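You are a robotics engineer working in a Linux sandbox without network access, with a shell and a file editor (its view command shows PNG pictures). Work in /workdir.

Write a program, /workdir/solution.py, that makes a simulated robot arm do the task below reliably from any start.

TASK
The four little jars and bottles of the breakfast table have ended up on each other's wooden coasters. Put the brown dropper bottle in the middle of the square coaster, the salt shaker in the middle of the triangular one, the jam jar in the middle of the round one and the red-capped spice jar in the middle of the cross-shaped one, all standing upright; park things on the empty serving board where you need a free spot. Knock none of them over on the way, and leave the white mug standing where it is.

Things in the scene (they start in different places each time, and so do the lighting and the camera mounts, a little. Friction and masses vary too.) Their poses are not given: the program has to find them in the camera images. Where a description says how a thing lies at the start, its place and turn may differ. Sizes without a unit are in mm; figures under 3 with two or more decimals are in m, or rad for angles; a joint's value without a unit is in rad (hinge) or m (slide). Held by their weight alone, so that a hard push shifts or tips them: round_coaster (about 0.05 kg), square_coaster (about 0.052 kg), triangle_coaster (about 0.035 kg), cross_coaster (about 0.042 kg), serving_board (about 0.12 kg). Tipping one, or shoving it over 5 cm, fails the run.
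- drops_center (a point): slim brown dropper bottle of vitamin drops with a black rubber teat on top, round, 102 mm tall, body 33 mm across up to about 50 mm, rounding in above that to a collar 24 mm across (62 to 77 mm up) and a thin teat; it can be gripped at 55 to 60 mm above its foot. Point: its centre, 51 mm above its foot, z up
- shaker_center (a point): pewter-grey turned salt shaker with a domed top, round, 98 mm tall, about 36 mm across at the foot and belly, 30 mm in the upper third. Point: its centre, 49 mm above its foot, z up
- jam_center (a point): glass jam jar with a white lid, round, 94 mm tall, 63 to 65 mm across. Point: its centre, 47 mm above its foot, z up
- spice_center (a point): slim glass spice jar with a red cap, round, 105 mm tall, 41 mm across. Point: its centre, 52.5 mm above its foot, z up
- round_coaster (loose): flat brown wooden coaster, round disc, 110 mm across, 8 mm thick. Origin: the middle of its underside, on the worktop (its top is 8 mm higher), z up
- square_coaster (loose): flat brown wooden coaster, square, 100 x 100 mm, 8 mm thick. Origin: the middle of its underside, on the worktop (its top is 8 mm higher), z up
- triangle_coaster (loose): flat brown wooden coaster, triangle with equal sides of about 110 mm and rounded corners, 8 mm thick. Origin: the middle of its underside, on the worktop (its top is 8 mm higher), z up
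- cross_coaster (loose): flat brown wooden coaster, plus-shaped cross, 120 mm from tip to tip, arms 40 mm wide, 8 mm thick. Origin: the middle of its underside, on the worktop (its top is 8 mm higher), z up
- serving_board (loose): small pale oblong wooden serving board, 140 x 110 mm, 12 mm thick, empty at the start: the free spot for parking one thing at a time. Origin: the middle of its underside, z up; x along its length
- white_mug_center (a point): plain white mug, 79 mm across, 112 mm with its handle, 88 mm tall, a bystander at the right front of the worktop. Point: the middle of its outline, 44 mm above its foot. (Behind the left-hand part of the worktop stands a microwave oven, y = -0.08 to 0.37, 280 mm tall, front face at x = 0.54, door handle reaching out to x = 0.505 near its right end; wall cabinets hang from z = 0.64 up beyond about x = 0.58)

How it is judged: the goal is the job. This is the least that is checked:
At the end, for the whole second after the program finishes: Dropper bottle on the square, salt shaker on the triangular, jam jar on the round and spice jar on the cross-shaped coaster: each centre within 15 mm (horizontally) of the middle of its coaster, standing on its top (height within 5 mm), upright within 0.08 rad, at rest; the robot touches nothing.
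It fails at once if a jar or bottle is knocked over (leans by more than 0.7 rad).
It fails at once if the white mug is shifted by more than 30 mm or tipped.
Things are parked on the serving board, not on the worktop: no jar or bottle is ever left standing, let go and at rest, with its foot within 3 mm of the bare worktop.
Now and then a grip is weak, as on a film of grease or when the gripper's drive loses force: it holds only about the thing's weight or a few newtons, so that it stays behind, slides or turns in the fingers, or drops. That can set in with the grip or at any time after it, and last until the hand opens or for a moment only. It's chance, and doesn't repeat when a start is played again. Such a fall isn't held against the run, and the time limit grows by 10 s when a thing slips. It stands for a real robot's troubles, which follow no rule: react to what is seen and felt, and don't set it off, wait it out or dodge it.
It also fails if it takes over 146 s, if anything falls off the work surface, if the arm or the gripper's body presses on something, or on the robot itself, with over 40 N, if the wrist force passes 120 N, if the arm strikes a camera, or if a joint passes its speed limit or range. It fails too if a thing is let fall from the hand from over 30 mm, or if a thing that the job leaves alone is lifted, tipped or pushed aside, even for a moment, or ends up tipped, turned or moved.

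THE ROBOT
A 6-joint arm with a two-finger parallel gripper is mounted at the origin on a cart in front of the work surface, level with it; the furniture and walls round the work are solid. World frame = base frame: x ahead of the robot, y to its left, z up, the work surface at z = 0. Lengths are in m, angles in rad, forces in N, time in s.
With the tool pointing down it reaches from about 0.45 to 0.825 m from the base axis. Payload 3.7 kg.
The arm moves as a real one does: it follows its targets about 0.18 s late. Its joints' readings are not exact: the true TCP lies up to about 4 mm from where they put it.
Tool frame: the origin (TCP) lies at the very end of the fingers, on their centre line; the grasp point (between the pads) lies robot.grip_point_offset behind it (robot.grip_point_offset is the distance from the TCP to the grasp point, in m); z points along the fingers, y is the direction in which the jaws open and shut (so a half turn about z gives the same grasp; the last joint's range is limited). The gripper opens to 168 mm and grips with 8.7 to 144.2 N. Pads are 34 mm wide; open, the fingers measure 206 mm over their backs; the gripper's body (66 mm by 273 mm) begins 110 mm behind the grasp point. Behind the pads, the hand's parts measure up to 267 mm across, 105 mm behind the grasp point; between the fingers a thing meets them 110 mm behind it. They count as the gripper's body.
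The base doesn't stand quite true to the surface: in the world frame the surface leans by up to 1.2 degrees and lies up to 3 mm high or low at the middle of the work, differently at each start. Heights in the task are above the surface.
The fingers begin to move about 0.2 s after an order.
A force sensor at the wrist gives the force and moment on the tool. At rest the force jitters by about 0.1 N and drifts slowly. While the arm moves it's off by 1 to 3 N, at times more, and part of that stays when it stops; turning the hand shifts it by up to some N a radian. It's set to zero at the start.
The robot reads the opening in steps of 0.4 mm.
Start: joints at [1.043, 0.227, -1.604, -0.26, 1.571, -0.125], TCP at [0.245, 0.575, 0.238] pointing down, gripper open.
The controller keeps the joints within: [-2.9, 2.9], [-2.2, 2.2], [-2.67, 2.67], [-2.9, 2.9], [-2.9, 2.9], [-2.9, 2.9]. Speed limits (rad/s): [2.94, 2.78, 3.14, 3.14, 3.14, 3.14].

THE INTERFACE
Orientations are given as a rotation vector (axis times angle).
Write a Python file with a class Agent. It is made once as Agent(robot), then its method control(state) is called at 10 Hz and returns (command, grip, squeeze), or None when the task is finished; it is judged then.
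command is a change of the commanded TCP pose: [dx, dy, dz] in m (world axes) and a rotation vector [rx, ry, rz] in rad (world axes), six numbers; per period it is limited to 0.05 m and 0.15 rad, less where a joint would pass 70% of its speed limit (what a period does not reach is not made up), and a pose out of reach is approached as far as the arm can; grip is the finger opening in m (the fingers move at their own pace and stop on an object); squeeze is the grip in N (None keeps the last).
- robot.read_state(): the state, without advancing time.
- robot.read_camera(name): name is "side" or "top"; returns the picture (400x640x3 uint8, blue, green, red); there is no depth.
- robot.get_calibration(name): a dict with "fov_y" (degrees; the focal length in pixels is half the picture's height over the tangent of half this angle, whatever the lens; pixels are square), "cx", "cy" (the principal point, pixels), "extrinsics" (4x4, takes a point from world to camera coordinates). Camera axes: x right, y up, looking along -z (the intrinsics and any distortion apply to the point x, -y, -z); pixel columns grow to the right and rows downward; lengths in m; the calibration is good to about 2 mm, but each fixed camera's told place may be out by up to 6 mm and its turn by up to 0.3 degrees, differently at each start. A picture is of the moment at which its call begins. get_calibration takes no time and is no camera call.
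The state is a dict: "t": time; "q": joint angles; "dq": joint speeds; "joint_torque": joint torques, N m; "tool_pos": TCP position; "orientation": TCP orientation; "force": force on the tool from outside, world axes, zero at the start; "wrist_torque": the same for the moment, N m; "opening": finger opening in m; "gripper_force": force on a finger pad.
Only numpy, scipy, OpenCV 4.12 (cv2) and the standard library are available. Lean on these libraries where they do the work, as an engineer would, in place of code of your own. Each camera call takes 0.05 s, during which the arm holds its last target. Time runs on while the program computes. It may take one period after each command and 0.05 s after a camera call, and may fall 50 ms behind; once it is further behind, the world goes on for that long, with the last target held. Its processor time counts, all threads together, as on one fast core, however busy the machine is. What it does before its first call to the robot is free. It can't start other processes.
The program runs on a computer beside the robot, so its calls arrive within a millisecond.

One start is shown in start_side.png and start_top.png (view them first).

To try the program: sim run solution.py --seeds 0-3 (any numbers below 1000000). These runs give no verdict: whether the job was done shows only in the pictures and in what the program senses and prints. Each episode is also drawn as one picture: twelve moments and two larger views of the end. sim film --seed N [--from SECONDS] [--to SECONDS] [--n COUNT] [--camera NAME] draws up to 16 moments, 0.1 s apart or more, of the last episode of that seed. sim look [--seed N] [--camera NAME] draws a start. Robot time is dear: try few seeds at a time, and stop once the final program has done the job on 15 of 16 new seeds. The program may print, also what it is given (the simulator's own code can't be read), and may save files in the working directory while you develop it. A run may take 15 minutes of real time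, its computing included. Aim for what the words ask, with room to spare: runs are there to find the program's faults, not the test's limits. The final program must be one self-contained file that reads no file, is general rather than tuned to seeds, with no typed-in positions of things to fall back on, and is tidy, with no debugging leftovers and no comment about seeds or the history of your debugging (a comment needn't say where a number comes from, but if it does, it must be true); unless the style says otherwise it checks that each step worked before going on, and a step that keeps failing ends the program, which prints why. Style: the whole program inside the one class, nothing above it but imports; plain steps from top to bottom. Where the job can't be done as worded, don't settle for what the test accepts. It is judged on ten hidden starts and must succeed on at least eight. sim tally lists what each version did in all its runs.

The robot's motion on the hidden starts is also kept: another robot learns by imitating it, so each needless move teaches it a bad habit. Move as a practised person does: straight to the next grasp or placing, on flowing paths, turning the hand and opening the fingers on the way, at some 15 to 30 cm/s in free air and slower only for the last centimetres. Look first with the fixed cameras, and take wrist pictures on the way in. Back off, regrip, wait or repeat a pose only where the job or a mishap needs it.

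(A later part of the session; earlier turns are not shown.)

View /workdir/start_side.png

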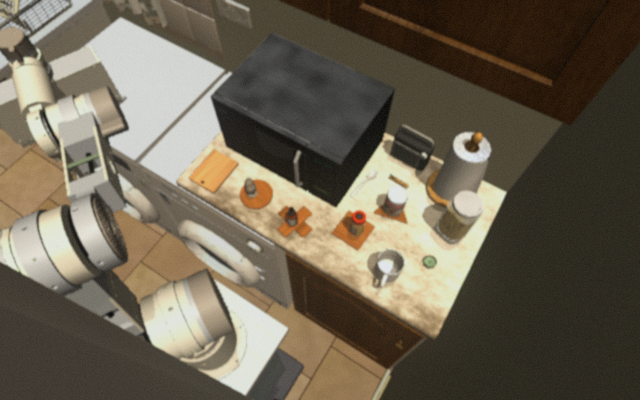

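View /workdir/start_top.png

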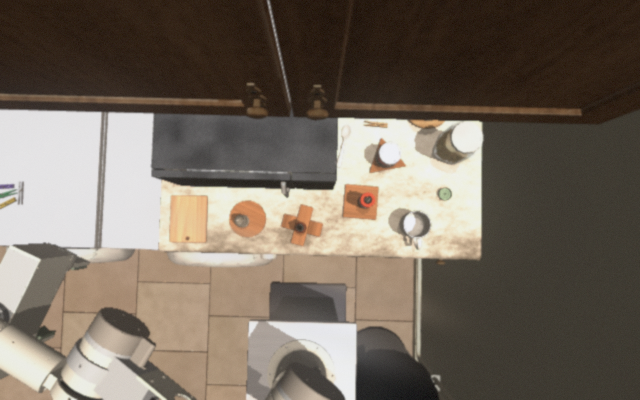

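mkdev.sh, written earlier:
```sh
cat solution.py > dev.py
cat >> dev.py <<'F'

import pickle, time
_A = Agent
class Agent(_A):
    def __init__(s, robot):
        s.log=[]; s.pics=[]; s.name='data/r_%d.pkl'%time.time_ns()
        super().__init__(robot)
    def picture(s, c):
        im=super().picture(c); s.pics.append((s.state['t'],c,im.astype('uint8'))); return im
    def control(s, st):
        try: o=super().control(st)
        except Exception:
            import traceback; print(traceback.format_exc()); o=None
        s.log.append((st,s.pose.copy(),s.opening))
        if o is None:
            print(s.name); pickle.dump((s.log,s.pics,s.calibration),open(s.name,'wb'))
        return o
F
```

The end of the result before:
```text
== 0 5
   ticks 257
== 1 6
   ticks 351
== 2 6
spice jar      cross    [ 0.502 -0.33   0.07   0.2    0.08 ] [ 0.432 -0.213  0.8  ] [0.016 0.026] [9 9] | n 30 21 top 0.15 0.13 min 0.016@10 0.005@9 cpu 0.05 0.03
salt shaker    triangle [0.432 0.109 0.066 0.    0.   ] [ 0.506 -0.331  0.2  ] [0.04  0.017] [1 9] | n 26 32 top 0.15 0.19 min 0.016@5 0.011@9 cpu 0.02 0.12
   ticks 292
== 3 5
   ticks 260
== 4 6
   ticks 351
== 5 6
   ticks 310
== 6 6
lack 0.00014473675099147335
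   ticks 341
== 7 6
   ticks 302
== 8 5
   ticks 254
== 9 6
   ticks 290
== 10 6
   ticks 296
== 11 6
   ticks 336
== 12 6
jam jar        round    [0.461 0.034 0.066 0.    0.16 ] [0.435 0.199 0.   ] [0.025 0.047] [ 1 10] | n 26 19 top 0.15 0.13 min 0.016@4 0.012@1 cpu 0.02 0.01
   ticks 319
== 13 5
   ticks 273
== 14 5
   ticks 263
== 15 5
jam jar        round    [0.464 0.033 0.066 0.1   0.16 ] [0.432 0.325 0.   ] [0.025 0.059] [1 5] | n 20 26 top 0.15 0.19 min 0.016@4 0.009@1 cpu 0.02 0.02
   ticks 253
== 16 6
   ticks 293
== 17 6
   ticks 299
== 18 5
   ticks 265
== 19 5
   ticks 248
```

```bash
cd /workdir; sh mkdev.sh; sim run dev.py --seeds 0-1
```

```text
seed 0: ran (58.93 s, 0.57 s of it while the program computed)
  peaks (forces smoothed over 0.04 s; joint_speed as a share of its limit): {'wrist_N': 48.59, 'joint_speed': 0.38}
  printed:
    jam jar [(array([0.444, 0.322, 0.066, 0.   , 0.   ]), np.float64(0.061)), (array([ 0.605, -0.242,  0.07 , -0.5  ,  0.   ]), np.float64(0.026))]
    salt shaker [(array([ 0.488, -0.167,  0.062,  0.1  ,  0.   ]), np.float64(0.027)), (array([0.443, 0.324, 0.062, 0.   , 0.   ]), np.float64(0.057))]
    jam jar [(array([ 0.605, -0.242,  0.07 , -0.5  ,  0.   ]), np.float64(0.026)), (array([ 0.483, -0.151,  0.066,  0.1  ,  0.   ]), np.float64(0.032))]
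    spice jar [(array([0.426, 0.024, 0.07 , 0.   , 0.   ]), np.float64(0.044)), (array([ 0.605, -0.242,  0.074, -0.5  ,  0.   ]), np.float64(0.026))]
    dropper bottle [(array([0.421, 0.174, 0.054, 0.   , 0.   ]), np.float64(0.051)), (array([0.435, 0.029, 0.054, 0.   , 0.   ]), np.float64(0.037))]
    dropper bottle 0.45 [-15.1 144.7   0. ]
    salt shaker 0.59 [ 3.9 -3.1  0. ]
    jam jar 0.75 [-0.4 -3.9  0. ]
    spice jar 0.49 [ 180.7 -419.5    4. ]
    The dropper bottle slipped out of the fingers.
    dropper bottle [(array([0.42 , 0.174, 0.054, 0.   , 0.   ]), np.float64(0.052)), (array([0.435, 0.029, 0.054, 0.   , 0.   ]), np.float64(0.037))]
    dropper bottle 0.47 [-14.6 144.3   0. ]
    salt shaker 0.58 [ 3.9 -3.   0. ]
    jam jar 0.76 [-0.4 -3.8  0. ]
    spice jar 0.49 [ 180.7 -419.5    4. ]
    The dropper bottle slipped out of the fingers.
    dropper bottle [(array([0.42 , 0.173, 0.054, 0.   , 0.   ]), np.float64(0.052)), (array([0.435, 0.029, 0.054, 0.   , 0.   ]), np.float64(0.037))]
    spice jar [(array([ 0.606, -0.244,  0.074, -0.4  ,  0.   ]), np.float64(0.025)), (array([0.426, 0.175, 0.07 , 0.   , 0.   ]), np.float64(0.046))]
    dropper bottle 0.5 [-0.1 -3.8  0. ]
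    salt shaker 0.58 [ 3.8 -3.1  0. ]
    jam jar 0.75 [-0.4 -3.8  0. ]
    spice jar 0.32 [-2.1  1.1  0. ]
    Done: every jar stands on its own coaster.
    data/r_1799220478654905693.pkl
seed 1: ran (38.48 s, 0.53 s of it while the program computed)
  peaks (forces smoothed over 0.04 s; joint_speed as a share of its limit): {'wrist_N': 46.16, 'joint_speed': 0.4}
  printed:
    dropper bottle [(array([0.424, 0.329, 0.054, 0.   , 0.   ]), np.float64(0.059)), (array([ 0.437, -0.131,  0.058,  0.   ,  0.   ]), np.float64(0.045))]
    jam jar [(array([ 0.539, -0.256,  0.066,  0.1  ,  0.08 ]), np.float64(0.027)), (array([0.443, 0.324, 0.066, 0.   , 0.08 ]), np.float64(0.071))]
    salt shaker [(array([ 0.466,  0.148,  0.062, -0.1  ,  0.16 ]), np.float64(0.029)), (array([ 0.537, -0.26 ,  0.062,  0.1  ,  0.16 ]), np.float64(0.025))]
    spice jar [(array([0.45 , 0.019, 0.07 , 0.   , 0.08 ]), np.float64(0.031)), (array([ 0.466,  0.153,  0.07 , -0.1  ,  0.08 ]), np.float64(0.023))]
    dropper bottle [(array([ 0.437, -0.131,  0.058,  0.   ,  0.   ]), np.float64(0.045)), (array([0.435, 0.01 , 0.054, 0.   , 0.   ]), np.float64(0.037))]
    dropper bottle 0.52 [-0.3  3.2  0. ]
    salt shaker 0.33 [1.1 4.7 0. ]
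    jam jar 0.55 [-0.4  3.9  0. ]
    spice jar 0.34 [-1.7  3.6  0. ]
    Done: every jar stands on its own coaster.
    data/r_1799220478655197458.pkl
seed 0 drawn, picture: /workdir/pics/film_23_0.png
seed 1 drawn, picture: /workdir/pics/film_23_1.png
2 run
```

```bash
cd /workdir; cat > show.py <<'E'
import pickle,sys,numpy as np
np.set_printoptions(precision=4,suppress=True,linewidth=200)
L,P,C=pickle.load(open(sys.argv[1],'rb'))
for st,p,o in L:
    if float(sys.argv[2])<=st['t']<=float(sys.argv[3]): print('%.1f'%st['t'],(st['tool_pos']*1000).round(1),'cmdz %.1f'%(p[2]*1000-11.5),st['force'].round(1),st['wrist_torque'].round(2),'op %.1f/%.0f gf %.1f'%(st['opening']*1000,o*1000,st['gripper_force']))
E
python3 show.py data/r_1799220478654905693.pkl 3 9.5; echo; python3 show.py data/r_1799220478654905693.pkl 28.5 35
```

View /workdir/pics/film_23_0.png

```text
3.1 [443.5 321.8  56.9] cmdz 54.5 [ 2.4 -1.3 -0.5] [-0.05 -0.08 -0.03] op 96.1/0 gf 0.0
3.2 [443.7 321.9  55.7] cmdz 54.5 [ 1.8 -2.  -0.7] [-0.07 -0.06 -0.02] op 96.1/0 gf 0.0
3.3 [444.  322.   55.6] cmdz 54.5 [ 1.9 -1.8 -0. ] [-0.06 -0.06 -0.01] op 86.4/0 gf 0.0
3.4 [444.1 322.1  55.5] cmdz 54.5 [ 1.7 -2.1 -0. ] [-0.06 -0.06 -0.03] op 71.4/0 gf 0.0
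3.5 [444.1 322.   55.4] cmdz 54.5 [ 0.6 -2.1  4.1] [-0.28  0.23 -0.02] op 62.8/0 gf 25.0
3.6 [444.2 322.   55.4] cmdz 57.9 [-0.2 -2.6  6.7] [-0.39  0.39 -0.02] op 62.8/0 gf 25.0
3.7 [444.2 322.   55.4] cmdz 68.0 [ 0.4 -2.1  5.9] [-0.31  0.25 -0.03] op 62.8/0 gf 25.0
3.8 [442.8 321.3  55.5] cmdz 84.8 [ 2.1 -2.1 -3.3] [-0.02 -0.14 -0.03] op 62.8/0 gf 25.0
3.9 [441.1 320.4  60. ] cmdz 108.3 [ 1.8 -1.5 -5.3] [-0.07 -0.01 -0.03] op 62.8/0 gf 25.0
4.0 [441.6 320.7  72.9] cmdz 135.7 [ 1.6 -1.9 -4.9] [-0.04 -0.09 -0.02] op 62.8/0 gf 25.0
4.1 [442.2 321.   92.1] cmdz 162.9 [ 2.4 -2.5 -3.7] [-0.05 -0.07 -0.02] op 62.8/0 gf 25.0
4.2 [443.  321.4 116.8] cmdz 184.4 [ 1.9 -3.1 -3.5] [-0.04 -0.08 -0.02] op 62.8/0 gf 25.0
4.3 [444.  321.3 144. ] cmdz 195.9 [ 2.3 -1.1 -1.2] [ 0.06 -0.08 -0.02] op 62.8/0 gf 25.0
4.4 [444.3 318.4 168.7] cmdz 198.5 [ 0.8  1.  -0.8] [ 0.13 -0.08 -0.01] op 62.8/0 gf 25.0
4.5 [443.9 310.7 186.2] cmdz 198.5 [ 2.3  0.9 -1.4] [ 0.14 -0.06 -0.01] op 62.8/0 gf 25.0
4.6 [443.5 297.6 195.6] cmdz 198.5 [ 2.   0.5 -1.5] [ 0.19 -0.09 -0.02] op 62.8/0 gf 25.0
4.7 [442.1 278.1 198.3] cmdz 198.5 [ 1.8 -1.5 -2.4] [ 0.16 -0.05 -0.01] op 62.8/0 gf 25.0
4.8 [440.5 253.7 198.7] cmdz 198.5 [ 0.8 -2.3 -2.7] [ 0.02 -0.05 -0.03] op 62.8/0 gf 25.0
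4.9 [439.4 227.1 199.3] cmdz 198.5 [ 1.9 -2.5 -3.1] [-0.02 -0.06 -0.02] op 62.8/0 gf 25.0
5.0 [438.2 199.8 199.7] cmdz 198.5 [ 2.  -2.7 -3. ] [-0.04 -0.05 -0.03] op 62.8/0 gf 25.0
5.1 [436.8 172.5 199.8] cmdz 198.5 [ 1.7 -2.9 -4.5] [-0.06 -0.04 -0.02] op 62.8/0 gf 25.0
5.2 [435.4 145.1 199.9] cmdz 198.5 [ 1.2 -4.3 -4.1] [-0.04 -0.06 -0.03] op 62.8/0 gf 25.0
5.3 [434.  117.7 199.9] cmdz 198.5 [ 1.7 -3.2 -3.5] [-0.05 -0.06 -0.03] op 62.8/0 gf 25.0
5.4 [432.6  90.2 199.9] cmdz 198.5 [ 1.6 -1.5 -2.9] [-0.05 -0.04 -0.02] op 62.8/0 gf 25.0
5.5 [431.5  62.8 200. ] cmdz 198.5 [ 1.4 -2.2 -2.7] [-0.05 -0.02 -0.03] op 62.8/0 gf 25.0
5.6 [430.9  35.4 200.1] cmdz 198.5 [ 0.8 -1.9 -1.8] [-0.05 -0.03 -0.02] op 62.8/0 gf 25.0
5.7 [431.2   8.  200.2] cmdz 198.5 [ 2.5 -2.  -1.6] [-0.06 -0.04 -0.02] op 62.8/0 gf 25.0
5.8 [431.3 -19.1 199.4] cmdz 198.5 [ 1.2 -3.4 -3.2] [-0.05  0.06 -0.02] op 62.8/0 gf 25.0
5.9 [434.  -46.2 199.6] cmdz 198.5 [ 1.8 -3.3 -2.1] [-0.07  0.01 -0.01] op 62.8/0 gf 25.0
6.0 [438.8 -73.1 199.9] cmdz 198.5 [ 1.8 -3.2 -1.9] [-0.07  0.03 -0.03] op 62.8/0 gf 25.0
6.1 [446.  -99.4 200.1] cmdz 198.5 [ 0.6 -1.3 -2.5] [-0.1   0.07 -0.03] op 62.8/0 gf 25.0
6.2 [ 456.7 -124.2  200.4] cmdz 198.5 [-0.6 -3.6 -1. ] [-0.16  0.11 -0.03] op 62.8/0 gf 25.0
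6.3 [ 471.8 -146.4  200.6] cmdz 198.5 [-1.  -3.6 -2.6] [-0.19  0.09 -0.02] op 62.8/0 gf 25.0
6.4 [ 491.2 -164.7  200.4] cmdz 198.5 [ 1.6 -3.5 -3.2] [-0.15  0.01 -0.02] op 62.8/0 gf 25.0
6.5 [ 513.1 -180.7  200. ] cmdz 198.5 [ 0.5 -2.6 -2.9] [-0.08 -0.03 -0.03] op 62.8/0 gf 25.0
6.6 [ 535.9 -195.9  199.9] cmdz 197.0 [ 0.8 -3.4 -2.7] [-0.08 -0.12 -0.03] op 62.8/0 gf 25.0
6.7 [ 557.5 -210.2  199.3] cmdz 187.3 [ 2.9 -3.8 -2. ] [-0.15 -0.19 -0.02] op 62.8/0 gf 25.0
6.8 [ 575.8 -222.3  197.5] cmdz 167.9 [ 2.5 -4.  -2.1] [-0.19 -0.23 -0.02] op 62.8/0 gf 25.0
6.9 [ 589.4 -231.2  191.6] cmdz 141.3 [ 3.3 -3.8  0.3] [-0.18 -0.21 -0.02] op 62.8/0 gf 25.0
7.0 [ 598.8 -237.3  178.8] cmdz 117.6 [ 3.  -3.5  0.3] [-0.17 -0.22 -0.03] op 62.8/0 gf 25.0
7.1 [ 604.1 -240.7  159. ] cmdz 100.6 [ 2.8 -3.5 -0.4] [-0.15 -0.23 -0.03] op 62.8/0 gf 25.0
7.2 [ 605.3 -241.5  135.2] cmdz 89.0 [ 1.3 -2.3 -3.1] [-0.1  -0.12 -0.03] op 62.8/0 gf 25.0
7.3 [ 605.  -241.4  114.1] cmdz 81.3 [ 1.6 -3.5 -5.2] [-0.08 -0.09 -0.03] op 62.8/0 gf 25.0
7.4 [ 604.9 -241.3   98.6] cmdz 76.0 [ 2.2 -2.7 -4.1] [-0.07 -0.07 -0.04] op 62.8/0 gf 25.0
7.5 [ 605.  -241.4   88.1] cmdz 72.5 [ 1.6 -2.3 -3.8] [-0.07 -0.08 -0.03] op 62.8/0 gf 25.0
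7.6 [ 605.4 -241.6   81.3] cmdz 70.0 [ 2.1 -2.5 -4.1] [-0.08 -0.09 -0.03] op 62.8/0 gf 25.0
7.7 [ 605.7 -241.8   76.6] cmdz 67.5 [ 1.2 -2.7 -3.3] [-0.07 -0.08 -0.04] op 62.8/0 gf 25.0
7.8 [ 605.8 -241.8   73.2] cmdz 65.0 [ 1.8 -2.5 -3.1] [-0.07 -0.07 -0.04] op 62.8/0 gf 25.0
7.9 [ 605.9 -241.8   70.4] cmdz 62.5 [ 2.  -2.4 -2.4] [-0.09 -0.08 -0.03] op 62.8/0 gf 25.0
8.0 [ 605.8 -241.7   67.6] cmdz 60.0 [ 1.3 -3.2 -2.8] [-0.07 -0.06 -0.02] op 62.8/0 gf 25.0
8.1 [ 605.7 -241.7   64.8] cmdz 57.5 [ 2.  -2.2 -3. ] [-0.06 -0.08 -0.04] op 62.8/0 gf 25.0
8.2 [ 605.6 -241.6   62. ] cmdz 55.0 [ 1.4 -2.6 -2.7] [-0.08 -0.06 -0.03] op 62.8/0 gf 25.0
8.3 [ 605.6 -241.6   59.4] cmdz 52.5 [ 1.8 -2.9 -2.7] [-0.07 -0.06 -0.03] op 62.8/0 gf 25.0
8.4 [ 605.6 -241.6   56.9] cmdz 50.0 [ 1.4 -3.5 -2.9] [-0.09 -0.06 -0.04] op 62.8/0 gf 25.0
8.5 [ 605.6 -241.6   54.3] cmdz 47.5 [ 1.6 -3.1 -2.6] [-0.09 -0.08 -0.04] op 62.8/0 gf 25.0
8.6 [ 606.6 -242.    52.9] cmdz 52.9 [-1.4 -2.1 17.2] [ 0.57  0.77 -0.01] op 62.8/0 gf 25.0
8.7 [ 608.  -242.7   52.9] cmdz 52.9 [-3.4 -1.2 29.4] [ 0.9   1.28 -0.  ] op 62.8/96 gf 25.1
8.8 [ 607.6 -242.5   53. ] cmdz 52.9 [ 4.8 -4.6 10. ] [-0.29 -0.67 -0.06] op 62.8/96 gf 25.0
8.9 [ 606.7 -242.    53. ] cmdz 52.9 [ 2.5 -3.5  2.8] [-0.16 -0.31 -0.04] op 62.8/96 gf 25.0
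9.0 [ 605.9 -241.5   52.6] cmdz 52.9 [ 1.5 -3.6  0.1] [-0.1  -0.05 -0.04] op 72.2/96 gf 0.0
9.1 [ 605.7 -241.4   52.5] cmdz 56.5 [ 1.3 -3.4 -0. ] [-0.1  -0.04 -0.02] op 87.1/96 gf 0.0
9.2 [ 605.5 -241.3   52.7] cmdz 66.8 [ 1.5 -3.3 -0.1] [-0.1  -0.08 -0.02] op 95.0/96 gf 0.0
9.3 [ 604.6 -240.8   53.9] cmdz 84.2 [ 1.6 -2.8 -0.8] [-0.08 -0.06 -0.03] op 95.7/96 gf 0.0
9.4 [ 604.  -240.5   59.8] cmdz 108.5 [ 1.4 -2.9 -2. ] [-0.08 -0.04 -0.02] op 96.1/96 gf 0.0
9.5 [ 604.5 -240.8   73.4] cmdz 136.4 [ 1.9 -3.7 -1.1] [-0.1  -0.09 -0.04] op 96.1/68 gf 0.0

28.6 [456.6 -71.3 199.1] cmdz 198.5 [ 2.1 -2.5 -2.4] [-0.09  0.05 -0.03] op 39.6/0 gf 24.9
28.7 [468.5 -95.9 199.7] cmdz 198.5 [ 0.8 -3.7  0.1] [-0.11  0.05 -0.02] op 39.6/0 gf 24.9
28.8 [ 483.7 -118.7  199.8] cmdz 198.5 [-0.4 -2.6 -1. ] [-0.11  0.02 -0.02] op 39.6/0 gf 24.9
28.9 [ 501.2 -139.5  199.5] cmdz 198.5 [-1.  -4.1 -1.7] [-0.1  -0.01 -0.03] op 39.6/0 gf 24.9
29.0 [ 520.5 -159.3  199.3] cmdz 198.5 [ 3.6 -0.8 -1. ] [-0.08 -0.03 -0.03] op 39.6/0 gf 24.9
29.1 [ 540.6 -178.5  199.3] cmdz 197.9 [ 2.7 -3.2 -1. ] [-0.09 -0.08 -0.03] op 39.6/0 gf 24.9
29.2 [ 559.9 -197.   198.9] cmdz 190.2 [ 3.2 -4.6 -1.4] [-0.15 -0.15 -0.02] op 39.6/0 gf 24.9
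29.3 [ 576.6 -213.2  197.5] cmdz 172.7 [ 2.2 -3.7 -0.1] [-0.19 -0.21 -0.03] op 39.6/0 gf 24.9
29.4 [ 589.4 -225.6  192.8] cmdz 146.9 [ 1.5 -4.3  0.6] [-0.19 -0.15 -0.02] op 39.6/0 gf 24.9
29.5 [ 598.5 -234.1  181.6] cmdz 122.6 [ 3.  -3.2  0.7] [-0.2  -0.19 -0.02] op 39.6/0 gf 24.9
29.6 [ 604. -239.  163.] cmdz 105.1 [ 1.6 -3.5 -0.4] [-0.17 -0.19 -0.02] op 39.6/0 gf 24.9
29.7 [ 605.5 -240.5  139.6] cmdz 93.3 [ 1.3 -2.9 -2.5] [-0.12 -0.11 -0.05] op 39.6/0 gf 24.9
29.8 [ 605.2 -240.4  118.2] cmdz 85.4 [ 0.9 -1.3 -2. ] [-0.08 -0.07 -0.03] op 39.6/0 gf 24.9
29.9 [ 605.1 -240.4  102.4] cmdz 80.0 [ 1.9 -2.1 -3.4] [-0.07 -0.06 -0.02] op 39.6/0 gf 24.9
30.0 [ 605.2 -240.4   91.7] cmdz 76.5 [ 2.5 -1.7 -3. ] [-0.07 -0.09 -0.04] op 39.6/0 gf 24.9
30.1 [ 605.5 -240.8   84.9] cmdz 74.0 [ 1.9 -3.1 -1.5] [-0.09 -0.08 -0.02] op 39.6/0 gf 24.9
30.2 [ 605.8 -241.2   80.4] cmdz 71.5 [ 2.2 -3.  -0.7] [-0.08 -0.07 -0.03] op 39.6/0 gf 24.9
30.3 [ 605.9 -241.5   77.1] cmdz 69.0 [ 2.1 -2.9 -1.3] [-0.09 -0.06 -0.02] op 39.6/0 gf 24.9
30.4 [ 605.9 -241.6   74.3] cmdz 66.5 [ 2.3 -2.6 -1.9] [-0.09 -0.08 -0.03] op 39.6/0 gf 24.9
30.5 [ 605.9 -241.6   71.5] cmdz 64.0 [ 1.6 -3.  -1.4] [-0.07 -0.08 -0.03] op 39.6/0 gf 24.9
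30.6 [ 605.7 -241.6   68.7] cmdz 61.5 [ 1.9 -3.7 -1.4] [-0.08 -0.07 -0.04] op 39.6/0 gf 24.9
30.7 [ 605.7 -241.6   66. ] cmdz 59.0 [ 1.4 -3.  -0.9] [-0.08 -0.06 -0.04] op 39.6/0 gf 24.9
30.8 [ 605.6 -241.6   63.4] cmdz 56.5 [ 1.4 -2.3 -1. ] [-0.08 -0.06 -0.03] op 39.6/0 gf 24.9
30.9 [ 605.6 -241.5   60.9] cmdz 54.0 [ 1.4 -3.  -0.8] [-0.08 -0.06 -0.03] op 39.6/0 gf 24.9
31.0 [ 607.1 -242.4   60.3] cmdz 60.3 [-5.1  0.4 26. ] [ 0.92  1.86 -0.03] op 39.6/0 gf 24.9
31.1 [ 608.4 -243.    60.2] cmdz 60.3 [-6.8  3.  37.6] [ 1.89  2.29 -0.  ] op 39.6/73 gf 25.0
31.2 [ 607.6 -242.6   60.3] cmdz 60.3 [ 4.2 -3.  12.7] [-0.04 -0.76 -0.08] op 39.6/73 gf 25.0
31.3 [ 606.6 -242.1   60.3] cmdz 60.3 [ 3.2 -3.2  3. ] [-0.22 -0.41 -0.05] op 39.6/73 gf 25.0
31.4 [ 605.8 -241.7   59.8] cmdz 60.3 [ 1.6 -3.  -0.4] [-0.08 -0.05 -0.03] op 49.4/73 gf 0.0
31.5 [ 605.5 -241.5   59.7] cmdz 63.8 [ 1.8 -2.8 -0.1] [-0.08 -0.06 -0.04] op 64.3/73 gf 0.0
31.6 [ 605.3 -241.4   59.9] cmdz 74.1 [ 1.6 -3.2 -0.1] [-0.09 -0.08 -0.03] op 71.8/73 gf 0.0
31.7 [ 604.4 -240.9   61.1] cmdz 91.2 [ 2.1 -2.7 -1.5] [-0.09 -0.06 -0.03] op 72.9/73 gf 0.0
31.8 [ 603.9 -240.6   67.1] cmdz 115.2 [ 2.1 -2.4 -2.2] [-0.08 -0.06 -0.02] op 72.9/65 gf 0.0
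31.9 [ 604.4 -240.9   80.5] cmdz 142.9 [ 1.  -2.1 -1.6] [-0.09 -0.07 -0.03] op 72.9/65 gf 0.0
32.0 [ 604.9 -241.2  100.2] cmdz 169.6 [ 0.5 -2.6 -1.5] [-0.07 -0.06 -0.03] op 72.9/65 gf 0.0
32.1 [ 605.4 -241.5  125.2] cmdz 188.7 [ 2.2 -2.3 -0.3] [-0.12 -0.1  -0.02] op 66.6/65 gf 0.0
32.2 [ 605.3 -241.4  152.1] cmdz 197.5 [ 2.2 -2.8  2.5] [-0.15 -0.16 -0.03] op 65.1/65 gf 0.0
32.3 [ 602.  -239.3  175.2] cmdz 198.5 [ 2.4 -4.3  0.3] [-0.2  -0.17 -0.04] op 65.1/65 gf 0.0
32.4 [ 595.2 -233.8  191.1] cmdz 198.5 [ 3.2 -4.5  2.7] [-0.2  -0.2  -0.03] op 65.1/65 gf 0.0
32.5 [ 583.5 -224.   197.8] cmdz 198.5 [ 3.4 -3.   3.3] [-0.22 -0.21 -0.05] op 65.1/65 gf 0.0
32.6 [ 566.1 -209.7  198.7] cmdz 198.5 [ 2.  -3.1  0.7] [-0.15 -0.13 -0.03] op 65.1/65 gf 0.0
32.7 [ 546.6 -193.2  199.5] cmdz 198.5 [ 1.7 -3.   0.6] [-0.09 -0.08 -0.03] op 65.1/65 gf 0.0
32.8 [ 526.2 -175.8  200.4] cmdz 198.5 [ 2.4 -2.5  1.4] [-0.09 -0.05 -0.03] op 65.1/65 gf 0.0
32.9 [ 506.5 -157.   201.1] cmdz 198.5 [ 2.  -4.2 -1.8] [-0.13  0.04 -0.02] op 65.1/65 gf 0.0
33.0 [ 490.  -136.1  201.9] cmdz 198.5 [ 1.5 -2.9  0.4] [-0.12  0.04 -0.02] op 65.1/65 gf 0.0
33.1 [ 476.5 -112.4  202.1] cmdz 198.5 [ 1.8 -2.   0. ] [-0.08  0.03 -0.03] op 65.1/65 gf 0.0
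33.2 [466.1 -87.  202. ] cmdz 198.5 [ 3.3 -2.1  1.4] [-0.08  0.02 -0.01] op 65.1/65 gf 0.0
33.3 [458.1 -60.6 201.9] cmdz 198.5 [ 4.  -1.   0.9] [-0.05  0.01 -0.02] op 65.1/65 gf 0.0
33.4 [452.1 -33.6 201.7] cmdz 198.5 [ 0.2 -2.4  1. ] [-0.03  0.   -0.03] op 65.1/65 gf 0.0
33.5 [447.5  -6.2 201.6] cmdz 198.5 [ 1.5 -0.8  0.5] [-0.04 -0.02 -0.03] op 65.1/65 gf 0.0
33.6 [443.5  21.2 201.4] cmdz 198.5 [ 2.3 -1.6 -0.2] [-0.06 -0.02 -0.01] op 65.1/65 gf 0.0
33.7 [439.8  48.8 201.2] cmdz 198.5 [ 2.4 -1.8  1.2] [-0.05 -0.04 -0.03] op 65.1/65 gf 0.0
33.8 [435.7  76.3 200.9] cmdz 198.5 [ 3.2 -2.6  0.2] [-0.03 -0.05 -0.02] op 65.1/65 gf 0.0
33.9 [431.2 103.3 200.2] cmdz 193.6 [ 2.9 -2.4  0.6] [ 0.03 -0.03 -0.03] op 65.1/65 gf 0.0
34.0 [427.9 127.7 200.1] cmdz 179.0 [ 1.2 -1.2  1.2] [ 0.1  -0.04 -0.03] op 65.1/65 gf 0.0
34.1 [425.8 147.1 197.8] cmdz 155.0 [ 1.3 -0.3  2.1] [ 0.09  0.03 -0.01] op 65.1/65 gf 0.0
34.2 [425.5 161.1 190.1] cmdz 127.3 [ 0.8 -1.7  2. ] [ 0.1  -0.02 -0.02] op 65.1/65 gf 0.0
34.3 [425.1 169.4 172.8] cmdz 100.4 [ 1.5 -0.8  1.7] [ 0.08 -0.01 -0.02] op 65.1/65 gf 0.0
34.4 [424.9 173.  148.7] cmdz 79.4 [ 1.  -1.4  2.1] [ 0.01 -0.02 -0.02] op 65.1/65 gf 0.0
34.5 [424.4 173.8 121.9] cmdz 64.9 [ 2.1 -1.1 -0.3] [-0.03 -0.04 -0.03] op 65.1/65 gf 0.0
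34.6 [423.3 173.7  97.1] cmdz 55.1 [ 0.7 -2.4 -1.4] [-0.04 -0.06 -0.03] op 65.1/65 gf 0.0
34.7 [422.2 173.5  77.6] cmdz 48.6 [ 1.4 -1.5 -1.1] [-0.05 -0.03 -0.02] op 65.1/65 gf 0.0
34.8 [421.7 173.4  64. ] cmdz 44.4 [ 2.3 -0.8 -0.5] [-0.05 -0.05 -0.01] op 65.1/65 gf 0.0
34.9 [421.8 173.4  55.1] cmdz 42.5 [ 1.3 -0.2 -0.3] [-0.04 -0.06 -0.02] op 65.1/65 gf 0.0
35.0 [421.9 173.4  49.3] cmdz 42.5 [ 1.4 -2.1 -0.7] [-0.05 -0.07 -0.02] op 65.1/0 gf 0.0
```

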